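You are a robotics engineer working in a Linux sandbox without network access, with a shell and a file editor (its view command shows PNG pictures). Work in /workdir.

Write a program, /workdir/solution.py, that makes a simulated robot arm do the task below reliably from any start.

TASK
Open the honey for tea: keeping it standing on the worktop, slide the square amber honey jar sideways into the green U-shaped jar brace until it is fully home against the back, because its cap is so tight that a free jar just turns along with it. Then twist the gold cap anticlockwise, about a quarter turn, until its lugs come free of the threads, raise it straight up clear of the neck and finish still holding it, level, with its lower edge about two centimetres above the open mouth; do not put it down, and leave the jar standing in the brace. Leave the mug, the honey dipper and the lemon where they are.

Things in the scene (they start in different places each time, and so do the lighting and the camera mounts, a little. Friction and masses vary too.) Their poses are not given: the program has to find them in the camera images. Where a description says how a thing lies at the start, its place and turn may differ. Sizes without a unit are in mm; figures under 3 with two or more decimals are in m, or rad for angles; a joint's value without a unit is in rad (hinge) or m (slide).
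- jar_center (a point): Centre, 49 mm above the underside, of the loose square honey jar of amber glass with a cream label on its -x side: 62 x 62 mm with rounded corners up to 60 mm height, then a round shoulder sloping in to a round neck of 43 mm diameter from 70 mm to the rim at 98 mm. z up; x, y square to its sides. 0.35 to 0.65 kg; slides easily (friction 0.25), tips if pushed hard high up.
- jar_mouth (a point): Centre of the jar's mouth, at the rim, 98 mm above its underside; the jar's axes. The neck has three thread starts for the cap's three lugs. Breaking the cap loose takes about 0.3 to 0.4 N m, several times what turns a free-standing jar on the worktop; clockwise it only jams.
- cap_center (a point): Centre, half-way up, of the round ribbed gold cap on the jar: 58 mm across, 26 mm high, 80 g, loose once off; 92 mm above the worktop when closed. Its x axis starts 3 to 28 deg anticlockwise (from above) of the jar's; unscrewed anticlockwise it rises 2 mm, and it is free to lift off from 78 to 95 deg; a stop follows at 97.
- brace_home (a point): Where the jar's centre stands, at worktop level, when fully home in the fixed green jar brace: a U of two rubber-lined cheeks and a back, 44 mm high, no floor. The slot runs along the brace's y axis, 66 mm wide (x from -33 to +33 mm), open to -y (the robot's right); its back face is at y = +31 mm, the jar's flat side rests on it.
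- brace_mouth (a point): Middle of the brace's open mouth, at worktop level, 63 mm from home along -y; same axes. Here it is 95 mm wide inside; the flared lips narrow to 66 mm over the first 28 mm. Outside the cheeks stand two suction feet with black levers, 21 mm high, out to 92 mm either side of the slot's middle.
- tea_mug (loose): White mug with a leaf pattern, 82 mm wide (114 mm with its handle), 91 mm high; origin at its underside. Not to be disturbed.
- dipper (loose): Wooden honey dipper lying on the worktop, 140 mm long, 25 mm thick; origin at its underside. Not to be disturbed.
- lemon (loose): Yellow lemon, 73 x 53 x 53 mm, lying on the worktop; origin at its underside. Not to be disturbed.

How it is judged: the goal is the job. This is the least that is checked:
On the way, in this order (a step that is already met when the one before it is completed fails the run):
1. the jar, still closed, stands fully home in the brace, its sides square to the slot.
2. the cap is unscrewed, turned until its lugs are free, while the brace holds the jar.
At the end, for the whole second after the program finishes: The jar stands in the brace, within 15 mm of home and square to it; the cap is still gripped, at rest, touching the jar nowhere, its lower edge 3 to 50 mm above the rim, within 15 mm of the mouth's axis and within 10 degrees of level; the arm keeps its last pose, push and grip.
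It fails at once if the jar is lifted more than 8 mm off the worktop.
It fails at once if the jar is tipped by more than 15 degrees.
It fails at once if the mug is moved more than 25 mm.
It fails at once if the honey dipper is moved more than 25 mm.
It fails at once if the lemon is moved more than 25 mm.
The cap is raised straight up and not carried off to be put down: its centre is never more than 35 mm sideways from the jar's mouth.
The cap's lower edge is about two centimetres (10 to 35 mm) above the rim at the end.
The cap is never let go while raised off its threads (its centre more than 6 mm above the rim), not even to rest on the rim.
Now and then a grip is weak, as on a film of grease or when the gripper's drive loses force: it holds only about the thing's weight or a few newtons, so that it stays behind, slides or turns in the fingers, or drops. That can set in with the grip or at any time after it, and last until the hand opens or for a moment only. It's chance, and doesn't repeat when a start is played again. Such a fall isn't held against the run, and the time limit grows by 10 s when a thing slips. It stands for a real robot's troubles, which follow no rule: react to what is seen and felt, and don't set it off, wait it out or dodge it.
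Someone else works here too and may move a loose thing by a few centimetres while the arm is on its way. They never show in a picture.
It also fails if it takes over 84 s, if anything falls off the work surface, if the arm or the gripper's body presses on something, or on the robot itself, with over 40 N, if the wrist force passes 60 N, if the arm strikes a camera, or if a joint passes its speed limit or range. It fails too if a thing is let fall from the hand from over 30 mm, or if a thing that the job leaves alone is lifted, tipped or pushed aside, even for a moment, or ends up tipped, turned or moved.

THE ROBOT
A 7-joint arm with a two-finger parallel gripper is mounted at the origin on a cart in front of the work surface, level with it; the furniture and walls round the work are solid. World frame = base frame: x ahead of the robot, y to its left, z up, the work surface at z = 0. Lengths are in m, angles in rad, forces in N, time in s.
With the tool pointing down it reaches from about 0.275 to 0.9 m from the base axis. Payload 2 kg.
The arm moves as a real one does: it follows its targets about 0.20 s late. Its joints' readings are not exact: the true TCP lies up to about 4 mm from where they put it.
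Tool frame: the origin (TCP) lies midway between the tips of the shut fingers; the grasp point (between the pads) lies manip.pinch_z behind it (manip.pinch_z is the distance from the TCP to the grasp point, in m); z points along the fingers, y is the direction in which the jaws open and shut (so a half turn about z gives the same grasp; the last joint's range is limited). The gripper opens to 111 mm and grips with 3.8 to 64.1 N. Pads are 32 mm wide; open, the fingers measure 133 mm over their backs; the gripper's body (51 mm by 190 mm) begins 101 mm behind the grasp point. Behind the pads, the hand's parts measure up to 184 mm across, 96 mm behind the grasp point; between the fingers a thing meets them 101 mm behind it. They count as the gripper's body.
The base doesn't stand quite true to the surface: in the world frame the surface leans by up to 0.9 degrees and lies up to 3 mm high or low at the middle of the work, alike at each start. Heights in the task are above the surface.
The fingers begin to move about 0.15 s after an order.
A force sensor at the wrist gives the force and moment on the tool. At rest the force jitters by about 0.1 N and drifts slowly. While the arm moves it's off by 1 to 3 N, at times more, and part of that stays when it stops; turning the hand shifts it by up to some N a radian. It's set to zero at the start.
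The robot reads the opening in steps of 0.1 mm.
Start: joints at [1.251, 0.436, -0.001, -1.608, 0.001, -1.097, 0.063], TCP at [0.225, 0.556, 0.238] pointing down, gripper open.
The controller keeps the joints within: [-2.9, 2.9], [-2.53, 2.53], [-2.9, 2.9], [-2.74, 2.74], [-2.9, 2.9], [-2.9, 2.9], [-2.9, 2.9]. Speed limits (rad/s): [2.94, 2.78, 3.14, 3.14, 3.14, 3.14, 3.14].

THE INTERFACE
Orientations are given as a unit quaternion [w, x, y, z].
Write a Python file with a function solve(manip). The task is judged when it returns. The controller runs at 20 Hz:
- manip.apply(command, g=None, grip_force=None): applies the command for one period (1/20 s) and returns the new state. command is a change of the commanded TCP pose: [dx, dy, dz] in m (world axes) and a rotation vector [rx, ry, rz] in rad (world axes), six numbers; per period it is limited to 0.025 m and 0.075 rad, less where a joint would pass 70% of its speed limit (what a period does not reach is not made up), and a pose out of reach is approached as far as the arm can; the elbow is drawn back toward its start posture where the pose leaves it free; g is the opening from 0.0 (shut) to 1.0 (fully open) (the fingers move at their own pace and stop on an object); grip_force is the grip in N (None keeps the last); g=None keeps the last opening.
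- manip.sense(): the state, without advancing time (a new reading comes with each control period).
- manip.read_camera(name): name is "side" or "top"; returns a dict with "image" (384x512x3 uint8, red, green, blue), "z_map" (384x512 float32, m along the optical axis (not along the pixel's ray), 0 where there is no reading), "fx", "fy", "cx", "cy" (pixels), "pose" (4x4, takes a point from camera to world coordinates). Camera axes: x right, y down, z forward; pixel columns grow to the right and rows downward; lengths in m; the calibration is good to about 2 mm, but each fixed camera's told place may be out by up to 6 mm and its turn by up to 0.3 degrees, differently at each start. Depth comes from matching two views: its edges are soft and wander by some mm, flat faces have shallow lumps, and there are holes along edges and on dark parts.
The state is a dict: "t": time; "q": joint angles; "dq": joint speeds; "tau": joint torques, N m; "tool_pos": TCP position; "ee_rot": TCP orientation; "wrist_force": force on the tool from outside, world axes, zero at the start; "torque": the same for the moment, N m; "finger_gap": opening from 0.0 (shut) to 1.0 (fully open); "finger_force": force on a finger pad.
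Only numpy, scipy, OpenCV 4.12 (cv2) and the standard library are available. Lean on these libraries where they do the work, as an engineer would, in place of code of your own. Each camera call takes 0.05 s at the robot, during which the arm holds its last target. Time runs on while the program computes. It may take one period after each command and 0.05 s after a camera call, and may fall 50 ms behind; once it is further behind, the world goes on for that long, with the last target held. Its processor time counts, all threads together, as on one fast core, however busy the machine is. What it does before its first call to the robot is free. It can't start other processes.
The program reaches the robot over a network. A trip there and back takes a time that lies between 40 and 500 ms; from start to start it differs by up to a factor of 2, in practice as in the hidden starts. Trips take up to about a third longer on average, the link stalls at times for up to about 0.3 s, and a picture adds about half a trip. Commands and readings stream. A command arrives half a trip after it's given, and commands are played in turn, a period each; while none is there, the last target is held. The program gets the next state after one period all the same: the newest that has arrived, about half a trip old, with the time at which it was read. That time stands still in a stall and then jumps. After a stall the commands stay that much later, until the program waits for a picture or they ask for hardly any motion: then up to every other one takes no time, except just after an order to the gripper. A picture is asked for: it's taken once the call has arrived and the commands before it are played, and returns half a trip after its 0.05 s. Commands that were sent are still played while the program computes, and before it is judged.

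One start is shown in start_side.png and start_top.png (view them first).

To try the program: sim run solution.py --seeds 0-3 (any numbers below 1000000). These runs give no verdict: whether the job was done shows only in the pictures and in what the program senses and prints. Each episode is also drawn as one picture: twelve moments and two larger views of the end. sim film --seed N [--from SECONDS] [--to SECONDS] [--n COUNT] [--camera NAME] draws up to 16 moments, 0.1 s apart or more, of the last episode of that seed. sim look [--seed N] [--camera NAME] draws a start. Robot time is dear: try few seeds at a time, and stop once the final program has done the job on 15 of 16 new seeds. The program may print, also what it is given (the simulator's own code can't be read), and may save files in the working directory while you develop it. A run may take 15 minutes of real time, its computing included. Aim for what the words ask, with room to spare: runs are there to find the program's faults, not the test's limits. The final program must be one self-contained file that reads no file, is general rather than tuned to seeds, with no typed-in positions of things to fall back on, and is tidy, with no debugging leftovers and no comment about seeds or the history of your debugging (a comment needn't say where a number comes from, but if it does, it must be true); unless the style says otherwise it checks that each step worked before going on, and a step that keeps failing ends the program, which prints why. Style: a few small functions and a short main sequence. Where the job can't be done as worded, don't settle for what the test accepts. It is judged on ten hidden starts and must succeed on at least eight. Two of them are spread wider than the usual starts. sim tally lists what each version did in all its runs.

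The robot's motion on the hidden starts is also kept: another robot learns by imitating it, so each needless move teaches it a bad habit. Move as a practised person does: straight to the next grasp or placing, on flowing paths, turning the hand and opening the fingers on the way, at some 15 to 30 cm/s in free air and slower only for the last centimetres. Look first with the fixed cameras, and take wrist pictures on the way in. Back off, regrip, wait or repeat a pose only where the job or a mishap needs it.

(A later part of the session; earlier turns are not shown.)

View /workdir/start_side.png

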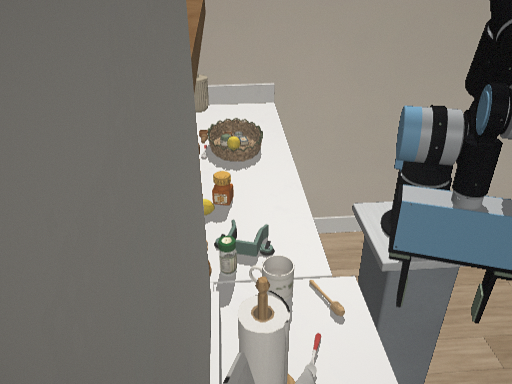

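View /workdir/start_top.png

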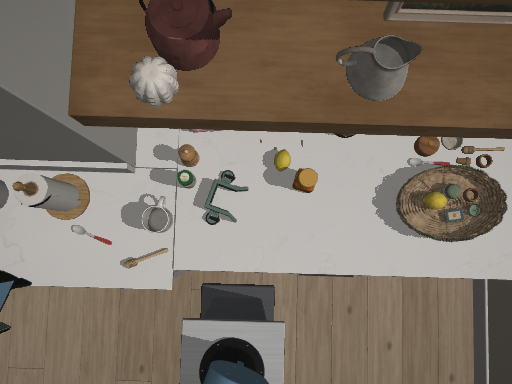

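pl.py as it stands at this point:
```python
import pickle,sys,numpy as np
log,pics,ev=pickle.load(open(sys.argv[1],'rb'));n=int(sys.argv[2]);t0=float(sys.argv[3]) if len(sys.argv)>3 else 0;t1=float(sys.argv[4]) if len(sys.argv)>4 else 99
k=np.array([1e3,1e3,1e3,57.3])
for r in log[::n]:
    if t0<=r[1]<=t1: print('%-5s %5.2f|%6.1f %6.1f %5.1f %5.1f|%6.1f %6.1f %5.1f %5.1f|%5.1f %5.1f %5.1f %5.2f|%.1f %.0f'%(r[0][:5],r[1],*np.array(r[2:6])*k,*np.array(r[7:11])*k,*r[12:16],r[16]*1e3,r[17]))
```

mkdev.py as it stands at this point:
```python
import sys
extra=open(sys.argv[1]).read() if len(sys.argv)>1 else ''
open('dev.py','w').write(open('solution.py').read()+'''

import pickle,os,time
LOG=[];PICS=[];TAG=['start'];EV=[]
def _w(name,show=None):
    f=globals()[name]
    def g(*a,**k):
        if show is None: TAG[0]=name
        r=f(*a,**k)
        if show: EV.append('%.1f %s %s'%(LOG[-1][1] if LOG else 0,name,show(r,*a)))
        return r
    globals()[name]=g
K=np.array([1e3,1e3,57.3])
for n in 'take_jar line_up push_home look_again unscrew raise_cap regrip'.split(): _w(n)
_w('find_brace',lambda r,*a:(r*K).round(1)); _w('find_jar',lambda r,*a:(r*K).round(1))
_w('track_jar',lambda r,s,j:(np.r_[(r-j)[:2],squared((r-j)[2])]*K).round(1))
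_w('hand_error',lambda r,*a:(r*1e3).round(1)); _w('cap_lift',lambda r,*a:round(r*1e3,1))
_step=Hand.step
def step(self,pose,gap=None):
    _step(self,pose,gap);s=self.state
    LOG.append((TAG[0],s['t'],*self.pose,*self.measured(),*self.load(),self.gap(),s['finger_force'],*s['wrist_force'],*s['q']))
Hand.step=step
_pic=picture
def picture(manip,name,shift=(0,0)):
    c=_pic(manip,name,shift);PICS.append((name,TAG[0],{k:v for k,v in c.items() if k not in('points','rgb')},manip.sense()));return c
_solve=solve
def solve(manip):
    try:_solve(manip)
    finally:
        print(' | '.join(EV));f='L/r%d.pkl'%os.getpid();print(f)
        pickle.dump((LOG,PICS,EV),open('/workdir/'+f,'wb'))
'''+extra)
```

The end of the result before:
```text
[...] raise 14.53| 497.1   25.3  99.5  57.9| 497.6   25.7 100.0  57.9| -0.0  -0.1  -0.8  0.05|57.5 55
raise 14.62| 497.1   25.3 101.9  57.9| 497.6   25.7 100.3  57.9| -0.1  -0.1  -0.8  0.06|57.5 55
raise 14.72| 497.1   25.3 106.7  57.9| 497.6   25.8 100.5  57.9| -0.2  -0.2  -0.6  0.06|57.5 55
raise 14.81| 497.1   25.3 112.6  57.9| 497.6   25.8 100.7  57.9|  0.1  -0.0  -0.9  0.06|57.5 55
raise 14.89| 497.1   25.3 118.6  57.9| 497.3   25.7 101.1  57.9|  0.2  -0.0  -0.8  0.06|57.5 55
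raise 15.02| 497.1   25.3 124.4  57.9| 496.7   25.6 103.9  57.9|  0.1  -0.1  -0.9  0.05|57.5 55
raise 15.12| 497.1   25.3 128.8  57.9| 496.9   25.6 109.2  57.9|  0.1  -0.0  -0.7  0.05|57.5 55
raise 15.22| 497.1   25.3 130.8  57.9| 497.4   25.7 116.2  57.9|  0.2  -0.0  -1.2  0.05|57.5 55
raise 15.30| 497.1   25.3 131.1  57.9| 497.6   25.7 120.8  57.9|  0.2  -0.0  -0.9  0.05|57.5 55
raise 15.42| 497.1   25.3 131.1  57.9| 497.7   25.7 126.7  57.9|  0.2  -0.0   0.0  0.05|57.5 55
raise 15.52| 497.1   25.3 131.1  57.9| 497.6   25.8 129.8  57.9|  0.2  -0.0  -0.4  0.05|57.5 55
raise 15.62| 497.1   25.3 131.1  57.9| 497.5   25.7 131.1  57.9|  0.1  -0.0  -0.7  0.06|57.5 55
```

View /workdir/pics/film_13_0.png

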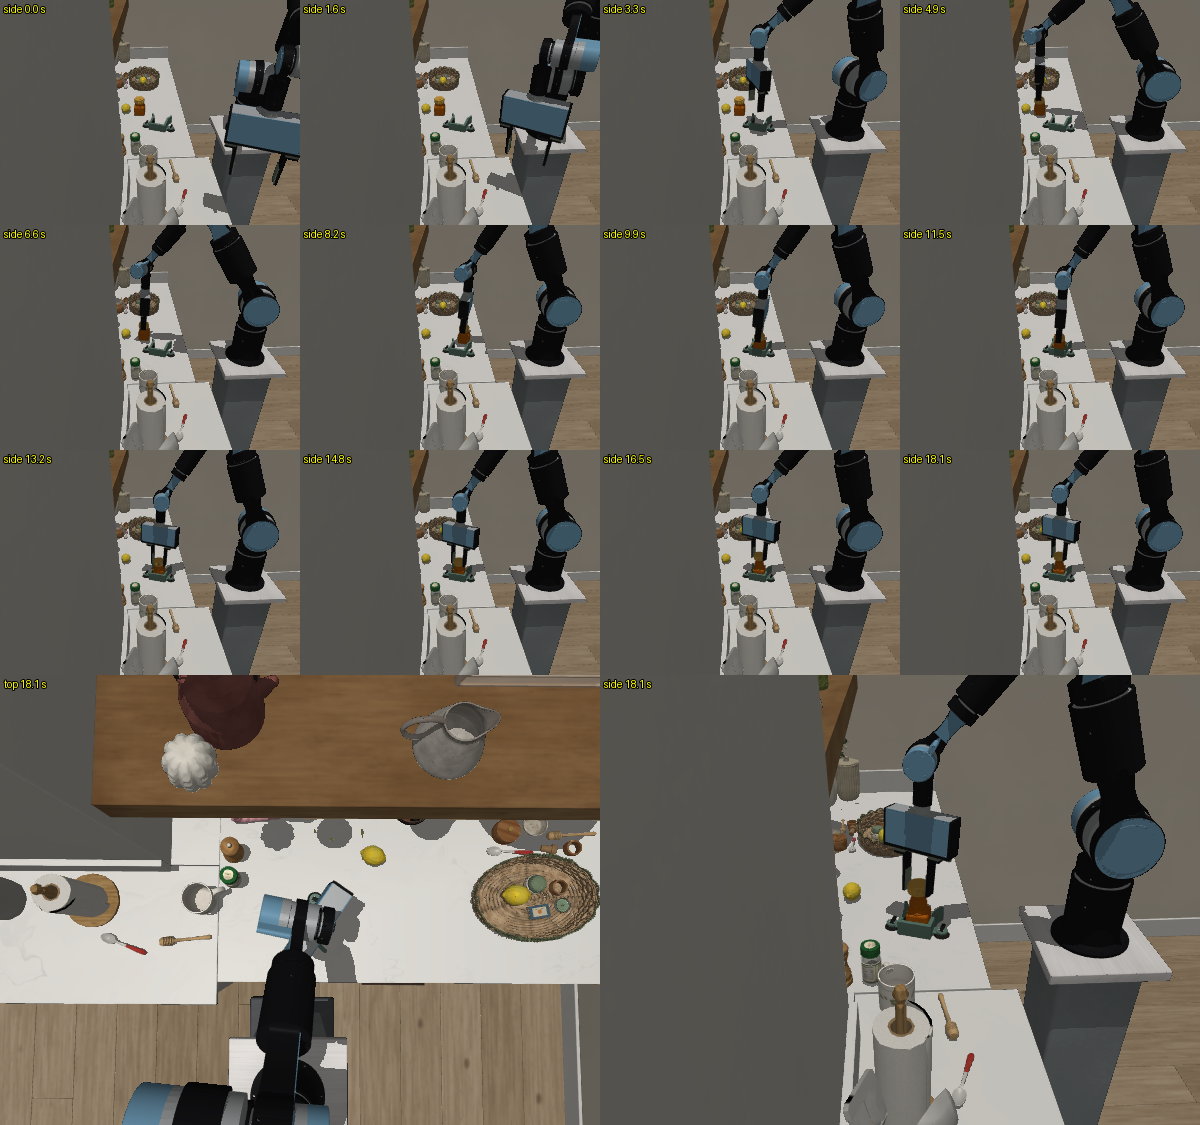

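```bash
cd /workdir; python pl.py L/r1262.pkl 1 10.6 11.8; echo;  python pl.py L/r1263.pkl 1 5.3 7.9; echo; python pl.py L/r1263.pkl 1 10.6 11.8; python pl.py L/r1263.pkl 1 12.5 13
```

```text
push_ 10.62| 461.0  -56.8  93.9 -13.3| 460.9  -60.0  93.8 -13.4| -3.2  -6.4  13.7  0.00|57.8 55
push_ 10.68| 460.7  -57.8  94.1 -13.3| 461.0  -59.8  93.9 -13.4| -2.9  -7.1  12.5  0.04|57.8 55
push_ 10.72| 460.2  -58.9  94.3 -13.3| 461.1  -59.7  93.9 -13.4| -2.5  -7.9  10.6  0.06|57.8 55
push_ 10.76| 460.0  -59.6  94.4 -13.3| 461.2  -59.6  94.0 -13.4| -2.3  -8.5   9.6  0.09|57.8 55
push_ 10.81| 460.0  -59.7  94.5 -13.3| 461.4  -59.4  94.1 -13.4| -2.1  -9.3   7.9  0.11|57.8 55
unscr 10.87| 460.0  -59.9  94.6 -13.3| 461.6  -59.2  94.2 -13.3| -1.9  -9.9   5.8  0.13|57.8 55
unscr 10.93| 460.0  -60.1  94.7 -13.1| 461.7  -59.0  94.4 -13.3| -1.6  -9.7   2.6  0.12|57.8 55
unscr 10.97| 460.0  -60.2  94.7 -12.6| 461.7  -59.0  94.4 -13.3| -1.1  -8.3   0.3  0.10|57.8 55
unscr 11.01| 460.0  -60.4  94.8 -11.7| 461.6  -59.0  94.5 -13.3| -0.7  -5.4   1.0  0.06|57.8 55
unscr 11.06| 460.0  -60.5  94.8 -10.4| 461.6  -59.0  94.6 -13.3| -0.4  -4.5  -0.4  0.04|57.8 55
unscr 11.12| 460.0  -60.5  94.8  -8.5| 461.4  -59.0  94.6 -13.3|  0.3  -3.2  -2.4 -0.01|57.8 55
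unscr 11.17| 460.0  -60.5  94.9  -6.2| 461.2  -58.9  94.7 -13.2|  0.6  -2.5  -3.0 -0.02|57.7 55
unscr 11.22| 460.0  -60.5  94.9  -3.7| 461.0  -58.9  94.7 -12.9|  1.0  -1.4  -3.7 -0.05|57.7 55
unscr 11.27| 460.0  -60.5  94.9  -0.9| 460.8  -58.8  94.8 -12.5|  0.9  -0.0  -4.7 -0.03|57.7 55
unscr 11.30| 460.1  -60.5  94.9   1.8| 460.5  -58.7  94.8 -12.0|  0.4  -0.6  -4.4 -0.07|57.7 55
unscr 11.38| 460.1  -60.5  94.9   4.6| 460.0  -58.8  94.8 -10.4|  0.5  -0.8  -4.5 -0.07|57.7 55
unscr 11.42| 460.1  -60.5  94.9   7.3| 459.8  -58.9  94.9  -9.1|  0.6  -1.3  -5.0 -0.09|57.7 55
unscr 11.46| 460.1  -60.5  94.9  10.1| 459.6  -59.0  95.0  -7.6|  0.6  -1.3  -4.9 -0.09|57.7 55
unscr 11.52| 460.1  -60.5  94.9  12.8| 459.6  -59.1  95.0  -5.2|  0.6  -1.5  -4.7 -0.09|57.7 55
unscr 11.57| 460.2  -60.5  94.9  15.6| 459.6  -59.2  95.1  -2.5|  0.2  -1.3  -4.2 -0.10|57.7 55
unscr 11.62| 460.2  -60.5  94.9  18.3| 459.4  -59.2  95.1  -0.0| -0.6  -1.2  -3.6 -0.10|57.7 55
unscr 11.68| 460.2  -60.5  95.0  21.1| 459.3  -59.3  95.1   2.5| -0.9  -0.9  -3.7 -0.10|57.7 55
unscr 11.72| 460.2  -60.4  95.0  23.8| 459.3  -59.3  95.1   5.2| -1.0  -0.1  -3.2 -0.09|57.7 55
unscr 11.78| 460.2  -60.4  95.0  26.6| 459.3  -59.3  95.1   7.8| -1.2   0.0  -3.0 -0.08|57.7 55

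take_  5.31| 369.4 -252.0  92.0  -8.1| 368.9 -251.7 109.7  -8.1| -0.2   0.0  -0.1 -0.05|111.0 0
take_  5.34| 369.4 -252.0  92.0  -8.1| 368.9 -251.7 106.8  -8.1| -0.2   0.0  -0.2 -0.05|111.0 0
take_  5.39| 369.4 -252.0  92.0  -8.1| 369.0 -251.7 102.8  -8.1| -0.2   0.0  -0.8 -0.05|111.0 0
take_  5.46| 369.4 -252.0  92.0  -8.1| 368.9 -251.6  98.5  -8.1| -0.2  -0.0  -0.3 -0.06|111.0 0
take_  5.50| 369.4 -252.0  92.0  -8.1| 369.0 -251.5  96.6  -8.1| -0.2   0.0  -0.3 -0.05|111.0 0
take_  5.56| 369.4 -252.0  92.0  -8.1| 369.2 -251.3  94.8  -8.2| -0.2   0.0  -0.2 -0.05|111.0 0
take_  5.61| 369.4 -252.0  92.0  -8.1| 369.3 -251.4  94.0  -8.1| -0.2   0.0  -0.0 -0.05|111.0 0
take_  5.66| 369.4 -252.0  92.0  -8.1| 369.4 -251.5  93.4  -8.1|  0.0  -0.0   0.2  0.00|107.7 0
take_  5.70| 369.4 -252.0  92.0  -8.1| 369.5 -251.5  93.0  -8.1|  0.0  -0.0   0.1  0.00|99.2 0
take_  5.74| 369.4 -252.0  92.0  -8.1| 369.5 -251.5  92.7  -8.1|  0.0  -0.0   0.2  0.00|88.8 0
take_  5.80| 369.4 -252.0  92.0  -8.1| 369.6 -251.7  92.6  -8.1| -1.3  -4.9   3.5  0.02|72.6 2
take_  5.86| 369.4 -252.0  92.0  -8.1| 370.0 -252.5  92.9  -8.0|  1.9   3.9  -5.1 -0.05|57.5 55
take_  5.91| 369.4 -252.0  92.0  -8.1| 369.9 -251.9  92.8  -8.1| -0.2  -2.3   2.3  0.02|57.5 55
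take_  5.95| 369.4 -252.0  92.0  -8.1| 369.9 -251.8  92.8  -8.1|  0.1  -1.7  -0.6 -0.00|57.5 55
take_  5.99| 369.4 -252.0  92.0  -8.1| 369.9 -251.8  92.8  -8.1|  0.1  -2.0  -0.7 -0.00|57.5 55
line_  6.02| 369.4 -252.0  92.0  -8.1| 369.9 -251.7  92.8  -8.1|  0.2  -1.6  -1.2  0.00|57.5 55
line_  6.10| 369.7 -251.7  92.0  -8.1| 369.8 -251.7  92.8  -8.1|  0.3  -1.7  -0.3 -0.00|57.5 55
line_  6.16| 370.4 -251.0  92.0  -8.0| 369.8 -251.7  92.8  -8.1|  0.4  -1.7  -0.3 -0.00|57.5 55
line_  6.21| 371.7 -249.5  92.0  -8.0| 369.8 -251.7  92.8  -8.1|  0.5  -1.7  -0.0 -0.00|57.5 55
line_  6.25| 373.8 -247.2  92.0  -7.9| 369.8 -251.7  92.8  -8.1|  0.6  -1.8   0.1  0.01|57.5 55
line_  6.30| 376.8 -243.9  92.0  -7.8| 369.8 -251.7  92.8  -8.1|  0.5  -1.8   0.1  0.00|57.5 55
line_  6.35| 380.7 -239.5  92.0  -7.6| 369.9 -251.7  92.8  -8.1|  0.3  -2.1   0.3  0.01|57.5 55
line_  6.40| 385.5 -234.3  92.0  -7.4| 369.9 -251.6  92.8  -8.1| -0.4  -2.8   0.9  0.01|57.5 55
line_  6.44| 390.9 -228.4  92.0  -7.2| 370.0 -251.2  92.8  -8.1| -0.7  -2.3   0.5  0.01|57.5 55
line_  6.47| 396.7 -222.0  92.0  -6.9| 370.3 -250.7  92.8  -8.1| -1.0  -1.9   0.8  0.02|57.5 55
line_  6.53| 402.7 -215.4  92.0  -6.7| 371.2 -249.6  92.7  -8.1| -2.1  -2.2   2.1  0.02|57.5 55
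line_  6.59| 408.7 -208.7  92.0  -6.4| 373.0 -247.4  92.7  -8.1| -1.9  -2.6   4.2  0.02|57.5 55
line_  6.62| 414.8 -202.0  92.1  -6.1| 374.5 -245.5  92.6  -8.0| -2.5  -2.7   5.1  0.02|57.5 55
line_  6.67| 420.8 -195.4  92.1  -5.8| 377.7 -242.0  92.7  -7.9| -2.2  -2.6   2.5  0.00|57.5 55
line_  6.75| 426.8 -188.7  92.1  -5.5| 384.6 -234.2  92.9  -7.6| -0.9  -1.1  -3.4 -0.01|57.5 55
line_  6.80| 432.9 -182.0  92.1  -5.2| 390.2 -228.0  92.9  -7.3| -0.4  -0.4  -6.6 -0.00|57.5 55
line_  6.85| 438.9 -175.3  92.0  -4.9| 396.0 -221.5  92.9  -7.0| -0.2  -0.3  -6.2  0.01|57.5 55
line_  6.90| 444.9 -168.6  91.9  -4.6| 402.0 -214.9  92.9  -6.7| -0.2  -0.4  -5.6  0.00|57.5 55
line_  6.94| 450.9 -161.9  91.9  -4.3| 406.9 -209.5  92.8  -6.4| -0.3  -0.5  -4.5  0.01|57.5 55
line_  6.99| 456.9 -155.2  91.8  -3.9| 412.8 -202.9  92.8  -6.1| -0.3  -0.5  -5.1  0.01|57.5 55
line_  7.05| 462.9 -148.5  91.8  -3.5| 419.7 -195.1  92.8  -5.8| -0.3  -0.4  -5.6  0.00|57.5 55
line_  7.09| 468.9 -141.8  91.7  -3.2| 424.7 -189.5  92.8  -5.5| -0.3  -0.4  -5.1  0.00|57.5 55
line_  7.15| 474.9 -135.1  91.6  -2.7| 431.6 -181.7  92.8  -5.2| -0.3  -0.4  -4.8  0.00|57.5 55
line_  7.21| 480.9 -128.3  91.6  -2.3| 438.6 -173.9  92.8  -4.8| -0.4  -0.5  -4.9  0.00|57.5 55
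line_  7.24| 486.8 -121.6  91.5  -1.8| 442.6 -169.5  92.7  -4.6| -0.4  -0.5  -4.9 -0.00|57.5 55
line_  7.31| 492.7 -114.8  91.5  -1.3| 450.6 -160.8  92.7  -4.1| -0.5  -0.6  -3.7 -0.00|57.5 55
line_  7.34| 498.6 -108.1  91.4  -0.7| 454.6 -156.5  92.7  -3.9| -0.5  -0.6  -3.4  0.00|57.5 55
line_  7.40| 504.2 -101.4  91.4   0.0| 461.6 -149.2  92.7  -3.5| -0.7  -0.9  -2.6  0.01|57.5 55
line_  7.46| 509.4  -95.2  91.4   0.8| 468.6 -141.8  92.6  -3.1| -0.9  -1.1  -0.6  0.00|57.5 55
line_  7.50| 514.1  -89.6  91.4   1.6| 473.6 -136.5  92.6  -2.7| -1.1  -1.3   0.2  0.01|57.5 55
line_  7.56| 517.9  -84.8  91.4   2.4| 480.5 -129.0  92.5  -2.2| -1.3  -1.6   0.1  0.00|57.5 55
line_  7.60| 520.9  -81.0  91.4   3.1| 485.5 -123.6  92.5  -1.8| -1.4  -1.7   0.7  0.01|57.5 55
line_  7.65| 523.0  -78.2  91.4   3.6| 491.3 -117.0  92.4  -1.3| -1.5  -1.9   2.1  0.01|57.5 55
line_  7.71| 524.3  -76.4  91.4   4.1| 498.1 -109.3  92.4  -0.6| -1.6  -2.1   3.3  0.01|57.5 55
line_  7.75| 525.0  -75.5  91.4   4.4| 502.6 -104.0  92.4   0.0| -1.7  -2.3   4.9  0.01|57.5 55
line_  7.79| 525.3  -75.0  91.5   4.5| 506.9  -98.9  92.3   0.6| -1.8  -2.5   5.7  0.01|57.5 55
line_  7.83| 525.3  -74.9  91.5   4.6| 510.8  -94.1  92.3   1.2| -1.9  -2.6   6.5  0.02|57.5 55
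line_  7.87| 525.3  -74.9  91.6   4.6| 513.6  -90.6  92.3   1.7| -1.9  -2.7   5.9  0.02|57.5 55

push_ 10.62| 496.6   29.1  92.0   4.6| 499.0   25.0  93.0   4.7|  1.1  -3.6   5.9  0.02|57.5 55
push_ 10.65| 496.5   29.4  92.1   4.6| 498.8   25.7  93.0   4.7|  1.9  -7.0   7.2  0.10|57.5 55
push_ 10.72| 496.6   29.1  92.1   4.6| 498.9   26.3  93.2   4.8|  2.5  -8.2   5.4  0.12|57.5 55
push_ 10.77| 496.9   28.0  92.2   4.6| 498.9   26.6  93.2   4.7|  3.0  -8.5   4.4  0.11|57.5 55
push_ 10.82| 497.3   26.5  92.3   4.7| 498.9   26.8  93.3   4.7|  3.4  -9.0   3.6  0.12|57.5 55
push_ 10.87| 497.6   25.6  92.3   4.7| 498.9   26.9  93.3   4.7|  3.8 -10.1   3.1  0.11|57.5 55
push_ 10.91| 497.7   25.4  92.3   4.7| 498.8   27.0  93.3   4.7|  4.0 -10.9   2.8  0.11|57.5 55
unscr 10.95| 497.7   25.2  92.4   4.8| 498.8   27.1  93.4   4.7|  4.2 -11.3   2.4  0.10|57.5 55
unscr 11.03| 497.8   25.0  92.4   5.0| 498.8   27.1  93.5   4.7|  4.1 -11.7   1.4  0.10|57.5 55
unscr 11.07| 497.9   24.7  92.4   5.4| 498.8   27.1  93.5   4.7|  3.6 -10.8   1.0  0.07|57.5 55
unscr 11.11| 497.9   24.5  92.4   6.3| 498.8   27.0  93.4   4.8|  3.3  -8.8   0.6  0.06|57.5 55
unscr 11.13| 498.0   24.4  92.4   7.7| 498.9   26.9  93.4   4.8|  3.0  -7.5   0.3  0.05|57.5 55
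unscr 11.22| 498.1   24.2  92.5   9.6| 498.9   26.7  93.2   4.8|  2.7  -4.9   1.2  0.03|57.5 55
unscr 11.28| 498.1   24.2  92.5  11.8| 498.9   26.5  93.2   4.9|  2.5  -3.9   1.9  0.02|57.5 55
unscr 11.32| 498.1   24.2  92.6  14.4| 498.9   26.5  93.1   5.0|  2.6  -3.9   2.1  0.00|57.5 55
unscr 11.36| 498.2   24.1  92.7  17.1| 498.8   26.4  93.2   5.3|  2.1  -2.9   0.6 -0.02|57.5 55
unscr 11.42| 498.2   24.1  92.7  19.9| 498.6   26.3  93.1   6.0|  1.7  -2.0   1.1 -0.01|57.5 55
unscr 11.47| 498.2   24.1  92.8  22.6| 498.4   26.2  93.1   7.0|  1.1  -1.2   2.4 -0.03|57.5 55
unscr 11.52| 498.2   24.1  92.9  25.4| 498.1   26.1  93.1   8.4|  0.5  -0.6   3.1 -0.03|57.5 55
unscr 11.55| 498.2   24.1  93.0  28.1| 498.0   26.1  93.1   9.5|  0.1  -0.3   4.2 -0.03|57.5 55
unscr 11.61| 498.2   24.2  93.1  30.9| 497.8   26.1  93.1  11.7|  0.1   0.3   3.2 -0.03|57.5 55
unscr 11.67| 498.2   24.2  93.2  33.6| 497.6   26.1  93.2  14.3|  0.1   0.5   2.6 -0.02|57.5 55
unscr 11.72| 498.2   24.2  93.3  36.4| 497.4   26.1  93.3  16.8| -0.0   0.7   2.9 -0.01|57.5 55
unscr 11.77| 498.2   24.3  93.4  39.1| 497.2   26.0  93.3  19.3| -0.3   0.8   3.1 -0.01|57.5 55
unscr 12.52| 498.2   25.0  94.3  73.9| 497.4   26.3  94.6  60.0|  0.4   0.1   2.2  0.04|57.5 55
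unscr 12.57| 498.2   25.0  94.3  74.8| 497.4   26.3  94.6  63.0|  0.3   0.1   1.2  0.05|57.5 55
unscr 12.62| 498.2   25.1  94.3  75.7| 497.4   26.4  94.7  64.9| -0.3   1.0   1.0  0.02|57.5 55
unscr 12.65| 498.2   25.1  94.3  76.6| 497.3   26.5  94.7  66.3| -0.3   1.1   1.2 -0.00|57.5 55
unscr 12.72| 498.2   25.2  94.3  77.5| 496.9   26.2  94.7  68.7| -1.5  -2.6   1.7 -0.18|57.5 55
unscr 12.76| 498.1   25.2  94.4  78.4| 496.5   25.7  94.7  70.1| -1.8  -3.2   2.1 -0.20|57.5 55
unscr 12.81| 498.1   25.2  94.4  79.3| 496.2   25.2  94.7  71.4| -2.1  -4.1   1.6 -0.25|57.5 55
unscr 12.88| 498.0   25.1  94.4  80.2| 496.1   25.0  94.7  72.9| -1.9  -4.0   1.4 -0.73|57.5 55
unscr 12.92| 498.0   25.1  94.4  80.1| 496.0   25.0  94.7  73.7| -1.9  -4.4   1.8 -1.02|57.5 55
unscr 12.97| 497.9   25.0  94.4  79.6| 496.0   25.0  94.7  74.6| -1.8  -4.7   1.8 -1.42|57.5 55
```

```bash
cd /workdir; cat > x1.py <<'E'

def _solve(manip):
    global GRIP
    hand=Hand(manip);scene=Scene(manip)
    def grip(self):
        global GRIP
        self.wait(.5);self.tare+=self.load();GRIP=10
        for g in np.r_[np.linspace(.111,.085,8),np.linspace(.085,.05,35)]: self.step(self.pose,g)
        self.wait(.4)
        for GRIP in np.linspace(10,55,15): self.step(self.pose,0.)
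        self.wait(.5)
    Hand.grip=grip
    take_jar(hand,scene);line_up(hand,scene)
    inward = np.r_[turned([0, 1], scene.brace[2]), 0, 0]
    give = np.eye(4) - np.outer(inward, inward)
    home = np.r_[scene.brace[:2] - scene.hand_error, hand.pose[2:]]
    TAG[0]='in';hand.follow(timed([hand.pose,home-.012*np.r_[inward,0]],.03),give);hand.wait(.6)
    TAG[0]='tw';d=np.array([0,0,0,DEG,0])
    hand.follow(timed([hand.pose,hand.pose+20*d,hand.pose+55*d,hand.pose+110*d],.1,np.array([6,25,8])*DEG),np.diag([1,1,1,0]),until=lambda l:l[3]<-.7)
E
python mkdev.py x1.py; sim run dev.py --seeds 1 | tee o.txt; f=$(grep -o 'L/r.*pkl' o.txt); python pl.py $f 3 5.5
```

```text
seed 1: ran (29.86 s, 0.34 s of it while the program computed)
  peaks (forces smoothed over 0.04 s; joint_speed as a share of its limit): {'wrist_N': 56.97, 'joint_speed': 0.32}
  printed:
    0.0 find_brace [488.6  32.4  15.2] | 0.0 find_jar [ 361.5 -250.9   92.5] | 0.0 track_jar [ 2.1 -9.8 -1.3] | 4.0 hand_error [-7.9  1.1] | 4.0 track_jar [-0.1 -1.  -1.3] | 11.5 track_jar [-2.4  1.2 -4.5]
    L/r1372.pkl
seed 1 drawn, picture: /workdir/pics/film_14_1.png
1 run
take_  5.57| 369.4 -252.0  92.0  -8.1| 369.2 -251.3  94.8  -8.2| -0.2   0.1  -0.0 -0.05|111.0 0
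take_  5.71| 369.4 -252.0  92.0  -8.1| 369.4 -251.5  93.0  -8.1| -0.2   0.0  -0.3 -0.05|111.0 0
take_  5.87| 369.4 -252.0  92.0  -8.1| 369.6 -251.4  92.6  -8.1|  0.0   0.0   0.1 -0.01|111.0 0
take_  5.99| 369.4 -252.0  92.0  -8.1| 369.7 -251.5  92.8  -8.1| -0.0  -0.0   0.1 -0.00|111.0 0
take_  6.17| 369.4 -252.0  92.0  -8.1| 369.7 -251.6  92.8  -8.1|  0.0   0.0   0.0 -0.00|111.0 0
take_  6.31| 369.4 -252.0  92.0  -8.1| 369.6 -251.6  92.7  -8.1| -0.0  -0.0   0.2  0.00|103.3 0
take_  6.45| 369.4 -252.0  92.0  -8.1| 369.6 -251.6  92.7  -8.1|  0.0  -0.0   0.0 -0.00|93.0 0
take_  6.60| 369.4 -252.0  92.0  -8.1| 369.6 -251.6  92.7  -8.1|  0.0   0.0   0.0 -0.00|85.2 0
take_  6.76| 369.4 -252.0  92.0  -8.1| 369.6 -251.6  92.7  -8.1| -0.0  -0.0   0.1  0.00|81.8 0
take_  6.91| 369.4 -252.0  92.0  -8.1| 369.6 -251.6  92.7  -8.1|  0.0  -0.0   0.1 -0.00|78.7 0
take_  7.06| 369.4 -252.0  92.0  -8.1| 369.6 -251.7  92.7  -8.1| -0.9  -2.0   0.2 -0.01|75.6 1
take_  7.22| 369.4 -252.0  92.0  -8.1| 369.7 -252.1  92.8  -8.1| -0.3  -1.8  -0.4  0.00|72.5 1
take_  7.35| 369.4 -252.0  92.0  -8.1| 369.7 -251.8  92.8  -8.1| -0.6  -2.4   0.5  0.00|69.6 1
take_  7.51| 369.4 -252.0  92.0  -8.1| 369.7 -251.7  92.8  -8.1| -0.3  -2.1   0.4  0.01|66.4 1
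take_  7.66| 369.4 -252.0  92.0  -8.1| 369.7 -251.7  92.8  -8.1| -0.3  -2.2   0.6  0.01|63.4 1
take_  7.80| 369.4 -252.0  92.0  -8.1| 369.7 -251.7  92.8  -8.1| -0.5  -2.6   1.3  0.00|60.4 1
take_  7.93| 369.4 -252.0  92.0  -8.1| 369.6 -251.6  92.7  -8.1| -0.1  -1.7   0.8  0.00|57.8 9
take_  8.11| 369.4 -252.0  92.0  -8.1| 369.7 -251.6  92.7  -8.1| -0.3  -2.1   0.9  0.00|57.8 10
take_  8.26| 369.4 -252.0  92.0  -8.1| 369.7 -251.6  92.7  -8.1| -0.2  -2.1   1.1  0.01|57.8 10
take_  8.40| 369.4 -252.0  92.0  -8.1| 369.7 -251.6  92.7  -8.1| -0.2  -2.1   1.2  0.00|57.8 10
take_  8.55| 369.4 -252.0  92.0  -8.1| 369.7 -251.6  92.7  -8.1| -0.1  -2.1   1.3  0.01|57.8 10
take_  8.71| 369.4 -252.0  92.0  -8.1| 369.7 -251.6  92.7  -8.1| -0.1  -2.1   1.3  0.01|57.7 20
take_  8.86| 369.4 -252.0  92.0  -8.1| 369.7 -251.6  92.7  -8.1|  0.0  -2.1   1.4  0.00|57.7 29
take_  9.01| 369.4 -252.0  92.0  -8.1| 369.7 -251.6  92.7  -8.1|  0.1  -2.2   1.5  0.00|57.6 39
take_  9.15| 369.4 -252.0  92.0  -8.1| 369.7 -251.6  92.7  -8.1|  0.1  -2.2   1.7  0.00|57.6 49
take_  9.32| 369.4 -252.0  92.0  -8.1| 369.7 -251.6  92.7  -8.1|  0.2  -2.2   1.6  0.00|57.5 55
take_  9.47| 369.4 -252.0  92.0  -8.1| 369.7 -251.6  92.7  -8.1|  0.3  -2.2   1.8  0.01|57.5 55
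take_  9.59| 369.4 -252.0  92.0  -8.1| 369.7 -251.6  92.7  -8.1|  0.3  -2.3   1.8  0.00|57.5 55
line_  9.74| 370.4 -251.0  92.0  -8.0| 369.7 -251.6  92.7  -8.1|  0.4  -2.3   2.1  0.00|57.5 55
line_  9.89| 376.8 -243.9  92.1  -7.8| 369.7 -251.6  92.7  -8.1|  0.4  -2.3   2.0  0.00|57.5 55
line_ 10.06| 390.9 -228.4  92.1  -7.2| 369.8 -251.2  92.7  -8.1| -1.4  -2.7   3.0  0.02|57.5 55
line_ 10.19| 408.7 -208.7  92.3  -6.4| 372.2 -247.8  92.7  -8.1| -3.4  -4.6   6.7  0.01|57.5 55
line_ 10.37| 426.8 -188.7  92.4  -5.5| 385.3 -232.8  93.0  -7.6| -0.8  -1.1  -3.9 -0.01|57.5 55
line_ 10.50| 444.9 -168.6  92.2  -4.6| 400.9 -216.5  93.0  -6.7| -0.4  -0.9  -4.7 -0.01|57.5 55
line_ 10.65| 462.9 -148.5  92.1  -3.5| 418.7 -196.6  92.9  -5.8| -0.4  -0.9  -4.7 -0.00|57.5 55
line_ 10.81| 480.9 -128.3  91.9  -2.3| 437.6 -175.4  92.9  -4.8| -0.5  -1.0  -4.2 -0.01|57.5 55
line_ 10.94| 498.6 -108.1  91.8  -0.7| 453.5 -157.9  92.8  -4.0| -0.6  -1.0  -2.4 -0.01|57.5 55
line_ 11.11| 514.1  -89.6  91.7   1.6| 473.5 -136.5  92.7  -2.7| -0.9  -1.4  -1.6 -0.01|57.5 55
line_ 11.26| 523.0  -78.2  91.7   3.6| 491.3 -116.8  92.6  -1.3| -0.9  -1.6  -0.4 -0.01|57.5 55
line_ 11.42| 525.3  -75.0  91.7   4.5| 508.5  -96.6  92.5   0.9| -1.0  -1.8   0.5 -0.02|57.5 55
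in    11.89| 525.3  -74.9  91.7   4.6| 524.8  -75.6  92.5   4.4| -0.9  -2.0   0.6 -0.01|57.5 55
in    12.06| 525.0  -74.1  91.7   4.6| 525.2  -75.1  92.5   4.5| -1.0  -2.1   0.8 -0.01|57.5 55
in    12.18| 524.2  -71.2  91.7   4.6| 525.4  -74.8  92.5   4.5| -0.7  -2.1   0.5 -0.01|57.5 55
in    12.37| 523.0  -67.0  91.7   4.6| 525.5  -73.8  92.5   4.6|  0.1  -2.2  -0.5 -0.01|57.5 55
in    12.51| 521.8  -62.6  91.8   4.6| 525.8  -71.6  92.4   4.7|  0.1  -4.7   8.0  0.02|57.5 55
in    12.65| 520.5  -58.3  92.0   4.6| 525.4  -68.1  92.4   4.7|  1.0  -4.0   6.0  0.03|57.5 55
in    12.80| 519.3  -54.0  92.3   4.6| 524.4  -63.8  92.4   4.8|  1.2  -3.6   4.7  0.01|57.5 55
in    12.96| 518.2  -49.6  92.4   4.6| 522.5  -59.1  92.5   4.7|  1.8  -2.8   3.3  0.01|57.5 55
in    13.10| 517.0  -45.3  92.5   4.6| 520.2  -54.9  92.6   4.7|  1.4  -2.2   0.8  0.02|57.5 55
in    13.25| 515.9  -40.9  92.5   4.6| 518.4  -50.6  92.6   4.6|  1.0  -1.7  -1.1  0.01|57.5 55
in    13.41| 514.7  -36.6  92.4   4.6| 517.0  -46.0  92.7   4.6|  0.8  -1.2  -3.4 -0.00|57.5 55
in    13.56| 513.5  -32.2  92.3   4.6| 516.0  -41.8  92.8   4.6|  0.7  -0.9  -4.1 -0.00|57.5 55
in    13.71| 512.4  -27.9  92.2   4.6| 514.9  -37.5  92.9   4.6|  0.5  -0.6  -5.3  0.00|57.5 55
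in    13.86| 511.2  -23.5  92.0   4.6| 513.9  -33.3  92.9   4.6|  0.5  -0.7  -5.7  0.01|57.5 55
in    14.02| 510.0  -19.2  91.8   4.6| 512.9  -28.8  92.9   4.6|  0.5  -0.8  -4.8 -0.00|57.5 55
in    14.17| 508.8  -14.9  91.6   4.6| 511.7  -25.1  93.0   4.6| -1.2  -5.9   1.6 -0.05|57.5 55
in    14.30| 507.4  -10.6  91.7   4.6| 509.8  -22.5  93.1   4.5| -3.5  -8.3   6.2 -0.05|57.5 55
in    14.44| 505.8   -6.3  92.0   4.6| 507.9  -19.3  93.2   4.5| -6.0  -9.5   9.8 -0.03|57.5 55
in    14.59| 504.0   -2.2  92.5   4.6| 505.6  -15.6  93.2   4.4| -8.0 -10.6  12.4 -0.02|57.5 55
in    14.77| 502.1    2.0  93.0   4.6| 504.7  -12.9  93.9   4.5| -4.8 -21.0  10.6  0.07|57.5 55
in    14.88| 500.3    6.1  93.4   4.6| 504.5  -11.4  94.3   4.5| -1.9 -27.3   7.4  0.11|57.5 55
in    15.06| 498.5   10.3  93.6   4.7| 504.2   -8.9  95.2   4.5|  2.7 -35.4   6.4  0.05|57.5 55
in    15.22| 496.9   14.4  93.7   4.7| 504.2   -6.6  96.1   4.6|  7.1 -44.2   0.7  0.03|57.6 55
in    15.37| 495.7   17.5  93.7   4.8| 503.6   -4.5  96.7   4.7|  9.9 -51.9  -0.4  0.25|57.6 55
in    15.52| 495.1   18.4  93.7   5.2| 502.8   -2.2  97.8   4.7|  5.6 -53.1  16.8  0.01|57.6 55
in    15.64| 494.6   18.3  94.2   5.2| 502.4   -0.0  98.9   4.7|  7.4 -57.0  20.3 -0.07|57.6 55
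in    15.82| 494.6   18.3  94.2   5.2| 502.2    1.4  99.5   4.9|  8.0 -57.4  24.2 -0.12|57.6 55
in    15.93| 494.6   18.3  94.2   5.2| 502.1    1.9  99.8   5.0|  8.4 -55.8  22.8 -0.10|57.6 55
in    16.11| 494.6   18.3  94.2   5.2| 502.0    2.1  99.9   5.1|  8.8 -57.1  22.7 -0.11|57.6 55
tw    16.26| 494.8   16.9  94.5   5.2| 502.0    2.1  99.9   5.1|  8.9 -56.5  22.2 -0.11|57.6 55
tw    16.41| 495.5   12.7  95.5   5.4| 502.0    2.1  99.9   5.1|  9.0 -56.4  21.5 -0.12|57.6 55
tw    16.54| 496.1    8.6  96.4   6.0| 502.0    2.1  99.9   5.2|  8.6 -54.7  22.1 -0.17|57.6 55
tw    16.69| 496.7    4.9  97.3   6.8| 502.0    1.5 100.0   5.2|  8.4 -41.3  18.5 -0.14|57.6 55
tw    16.85| 497.2    2.1  98.2   7.7| 501.5    0.6 100.5   5.6|  6.2 -29.8  19.5 -0.10|57.5 55
tw    17.00| 497.7    0.2  99.0   8.6| 501.4   -0.3 100.7   6.4|  5.4 -20.4  15.8 -0.10|57.5 55
tw    17.14| 498.0   -1.1  99.5   9.5| 501.4   -1.0 100.9   7.2|  5.2 -13.8  10.9 -0.08|57.5 55
tw    17.31| 498.4   -2.0  99.9  10.4| 501.3   -1.5 101.1   8.1|  5.3  -9.2   5.7 -0.06|57.5 55
tw    17.46| 498.7   -2.6 100.1  11.3| 501.3   -1.9 101.3   9.0|  5.3  -6.7   2.9 -0.04|57.5 55
tw    17.61| 499.1   -3.0 100.1  12.2| 501.4   -2.3 101.5   9.9|  5.0  -5.0   1.2 -0.03|57.5 55
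tw    17.76| 499.4   -3.3 100.1  13.1| 501.4   -2.5 101.6  10.8|  4.6  -3.6   0.7 -0.02|57.5 55
tw    17.91| 499.7   -3.5 100.1  14.0| 501.4   -2.7 101.6  11.7|  4.7  -2.9   1.0 -0.01|57.5 55
tw    18.06| 500.0   -3.7 100.1  14.9| 501.4   -2.8 101.5  12.6|  4.8  -2.5   1.8 -0.01|57.5 55
tw    18.21| 500.4   -3.8 100.2  15.8| 501.4   -2.9 101.4  13.5|  5.0  -2.0   2.5 -0.02|57.5 55
tw    18.35| 500.7   -3.9 100.3  16.7| 501.4   -3.0 101.3  14.4|  5.2  -1.5   3.4 -0.02|57.5 55
tw    18.50| 501.1   -4.0 100.4  17.6| 501.5   -3.0 101.2  15.3|  5.5  -1.0   3.6 -0.03|57.5 55
tw    18.66| 501.5   -4.0 100.5  18.5| 501.5   -3.1 101.2  16.2|  5.6  -0.5   3.6 -0.03|57.5 55
tw    18.82| 501.8   -4.0 100.6  19.4| 501.5   -3.2 101.1  17.2|  5.6   0.0   3.2 -0.03|57.5 55
tw    18.97| 502.2   -4.0 100.7  20.3| 501.6   -3.3 101.1  18.1|  5.4   0.2   2.6 -0.02|57.5 55
tw    19.11| 502.6   -4.0 100.8  21.2| 501.6   -3.4 101.1  19.0|  5.1   0.4   1.6 -0.01|57.5 55
tw    19.26| 502.9   -4.0 100.8  22.1| 501.7   -3.5 101.1  19.9|  4.5   0.1   0.8  0.06|57.5 55
tw    19.41| 503.2   -4.0 100.8  23.0| 501.8   -3.5 101.2  20.7|  3.5   0.3   0.2  0.02|57.5 55
tw    19.56| 503.4   -4.0 100.8  23.9| 501.9   -3.6 101.2  21.6|  2.4   0.3   0.1  0.02|57.5 55
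tw    19.71| 503.5   -4.0 100.8  25.2| 502.1   -3.6 101.2  22.5|  1.2   0.2   0.3  0.03|57.5 55
tw    19.85| 503.5   -4.0 100.8  27.7| 502.3   -3.7 101.2  23.4|  0.5  -0.2  -0.2  0.03|57.5 55
tw    19.99| 503.5   -4.0 100.8  31.2| 502.7   -3.8 101.3  24.4|  0.1  -0.4  -0.3  0.03|57.5 55
tw    20.16| 503.5   -4.0 100.8  35.0| 503.6   -3.5 101.6  26.5|  0.1  -0.1  -0.3  0.04|57.5 55
tw    20.30| 503.5   -4.0 100.8  38.7| 504.0   -3.4 101.7  29.3|  0.1  -0.1  -1.2  0.05|57.5 55
tw    20.43| 503.5   -4.0 100.8  42.5| 503.9   -3.5 101.7  32.2|  0.1  -0.1  -1.4  0.04|57.5 55
tw    20.58| 503.5   -4.0 100.8  46.2| 503.9   -3.5 101.7  36.1|  0.1  -0.0  -0.7  0.04|57.5 55
tw    20.76| 503.5   -4.0 100.8  50.0| 503.9   -3.5 101.7  40.4| -0.0   0.5  -0.8  0.04|57.5 55
tw    20.91| 503.5   -4.0 100.8  53.7| 503.0   -3.8 101.5  44.1| -3.0  -1.3  -0.6 -0.12|57.5 55
tw    21.05| 503.3   -4.1 100.8  57.4| 501.7   -4.6 101.2  47.6| -4.0  -3.1  -0.2 -0.22|57.5 55
tw    21.22| 503.0   -4.3 100.8  60.1| 502.1   -5.0 101.4  51.8| -3.9  -4.3   0.9 -0.09|57.5 55
tw    21.35| 502.8   -4.6 100.8  61.7| 502.1   -5.0 101.5  55.1| -2.2  -3.3   0.2 -0.01|57.5 55
tw    21.51| 502.7   -4.8 100.8  62.9| 502.3   -4.9 101.6  58.4| -1.5  -2.9  -0.6 -0.00|57.5 55
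tw    21.67| 502.7   -5.0 100.8  64.1| 502.7   -4.9 101.6  60.7| -1.5  -3.0   0.4 -0.01|57.5 55
tw    21.81| 502.6   -5.2 100.8  65.3| 502.9   -4.7 101.6  62.2| -1.5  -3.0   0.5 -0.01|57.5 55
tw    21.96| 502.5   -5.4 100.8  66.5| 502.9   -4.5 101.6  63.5| -0.7  -2.4  -0.6  0.01|57.5 55
tw    22.11| 502.5   -5.5 100.8  67.7| 503.1   -4.4 101.7  64.7|  1.0  -1.6  -1.0  0.03|57.5 55
tw    22.25| 502.6   -5.6 100.8  68.9| 503.9   -4.4 102.1  65.9|  1.3  -0.8  -1.2  0.06|57.5 55
tw    22.39| 502.7   -5.6 100.8  70.1| 503.7   -4.5 101.9  67.0|  1.6  -0.7  -0.5  0.06|57.5 55
tw    22.55| 502.8   -5.6 100.8  71.3| 503.4   -4.9 101.6  68.2|  1.9  -0.9  -0.5  0.06|57.5 55
tw    22.71| 502.9   -5.6 100.8  72.5| 503.2   -5.2 101.5  69.5|  2.1  -1.2  -0.8  0.05|57.5 55
tw    22.86| 503.0   -5.7 100.8  73.7| 503.1   -5.2 101.5  70.7|  2.2  -1.1  -0.5  0.04|57.5 55
tw    23.01| 503.1   -5.7 100.8  74.9| 503.1   -5.2 101.5  71.9|  2.1  -1.0  -0.5  0.05|57.5 55
tw    23.15| 503.2   -5.8 100.8  76.1| 503.1   -5.2 101.4  73.0|  1.8  -0.8  -0.7  0.05|57.5 55
tw    23.31| 503.3   -5.8 100.8  77.3| 503.0   -5.2 101.4  74.3|  1.4  -0.6  -0.6  0.04|57.5 55
tw    23.46| 503.4   -5.8 100.8  78.5| 503.0   -5.2 101.4  75.5|  0.9  -0.3  -0.7  0.04|57.5 55
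tw    23.61| 503.4   -5.8 100.8  79.7| 503.0   -5.3 101.3  76.7|  0.3  -0.0  -0.7  0.04|57.5 55
tw    23.76| 503.4   -5.8 100.8  80.9| 503.2   -5.3 101.4  77.9|  0.2   0.0  -0.8  0.04|57.5 55
tw    23.91| 503.4   -5.8 100.8  82.1| 503.4   -5.3 101.4  79.1|  0.2   0.0  -0.9  0.04|57.5 55
tw    24.04| 503.4   -5.8 100.8  83.3| 503.4   -5.4 101.4  80.1|  0.2  -0.0  -0.9  0.04|57.5 55
tw    24.21| 503.4   -5.8 100.8  84.5| 503.5   -5.4 101.5  81.5|  0.2   0.0  -0.6  0.04|57.5 55
tw    24.36| 503.4   -5.8 100.8  85.7| 503.6   -5.4 101.5  82.7|  0.2   0.0  -0.9  0.05|57.5 55
tw    24.51| 503.4   -5.8 100.8  86.9| 503.6   -5.4 101.5  83.9|  0.2   0.0  -1.0  0.04|57.5 55
tw    24.66| 503.4   -5.8 100.8  88.1| 503.6   -5.4 101.5  85.1|  0.2   0.0  -1.1  0.03|57.5 55
tw    24.79| 503.4   -5.8 100.8  89.3| 503.6   -5.4 101.5  86.1|  0.2   0.0  -0.9  0.04|57.5 55
tw    24.93| 503.4   -5.8 100.8  90.5| 503.7   -5.4 101.5  87.2|  0.2   0.0  -0.9  0.04|57.5 55
tw    25.11| 503.4   -5.8 100.8  91.7| 503.7   -5.4 101.5  88.7|  0.2  -0.0  -0.6  0.03|57.5 55
tw    25.26| 503.4   -5.8 100.8  92.9| 503.7   -5.4 101.5  89.9|  0.2   0.0  -0.6  0.03|57.5 55
tw    25.40| 503.4   -5.8 100.8  94.1| 503.6   -5.4 101.5  91.0|  0.2   0.0  -0.6  0.03|57.5 55
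tw    25.57| 503.4   -5.8 100.8  95.3| 503.6   -5.4 101.5  92.3|  0.2   0.0  -0.9  0.03|57.5 55
tw    25.72| 503.4   -5.8 100.8  96.5| 503.6   -5.4 101.5  93.5|  0.3   0.1  -1.0  0.02|57.5 55
tw    25.85| 503.4   -5.8 100.7  97.7| 503.6   -5.4 101.5  94.6|  0.2   0.0  -0.7  0.03|57.5 55
tw    26.01| 503.4   -5.8 100.7  98.9| 503.6   -5.4 101.5  95.9|  0.2   0.1  -0.7  0.02|57.5 55
tw    26.17| 503.4   -5.8 100.7 100.1| 503.6   -5.4 101.5  97.1|  0.2   0.1  -1.0  0.03|57.5 55
tw    26.32| 503.4   -5.8 100.7 101.3| 503.6   -5.4 101.5  98.3|  0.2   0.1  -0.9  0.02|57.5 55
tw    26.47| 503.4   -5.8 100.7 102.5| 503.6   -5.4 101.5  99.5|  0.2   0.1  -1.1  0.02|57.5 55
tw    26.61| 503.4   -5.8 100.7 103.7| 503.6   -5.4 101.5 100.7|  0.2   0.0  -1.1  0.02|57.5 55
tw    26.76| 503.4   -5.8 100.7 104.9| 503.6   -5.4 101.5 101.9|  0.2   0.1  -0.6  0.01|57.5 55
tw    26.80| 503.4   -5.8 100.7 106.1| 503.6   -5.4 101.5 102.2|  0.2   0.1  -0.5  0.02|57.5 55
tw    27.04| 503.4   -5.8 100.7 107.3| 503.6   -5.4 101.5 104.1|  0.2   0.1  -0.6  0.02|57.5 55
tw    27.22| 503.4   -5.8 100.7 108.5| 503.6   -5.4 101.5 105.2|  0.2   0.0  -0.8  0.01|57.5 55
tw    27.35| 503.4   -5.8 100.7 109.7| 503.6   -5.4 101.5 106.2|  0.2   0.1  -0.7  0.01|57.5 55
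tw    27.52| 503.4   -5.8 100.7 110.9| 503.6   -5.4 101.5 107.5|  0.2   0.1  -0.7  0.01|57.5 55
tw    27.65| 503.4   -5.8 100.7 112.1| 503.6   -5.4 101.5 108.5|  0.2   0.1  -1.0  0.01|57.5 55
tw    27.82| 503.4   -5.8 100.7 113.3| 503.6   -5.4 101.5 109.9|  0.2   0.1  -0.4  0.00|57.5 55
tw    27.95| 503.4   -5.8 100.7 114.4| 503.6   -5.4 101.5 110.9|  0.2   0.1  -1.0  0.01|57.5 55
tw    28.10| 503.4   -5.8 100.7 115.1| 503.6   -5.4 101.5 112.1|  0.2   0.1  -0.6  0.00|57.5 55
tw    28.27| 503.4   -5.8 100.7 115.2| 503.6   -5.4 101.5 113.5|  0.2   0.1  -0.8 -0.00|57.5 55
```

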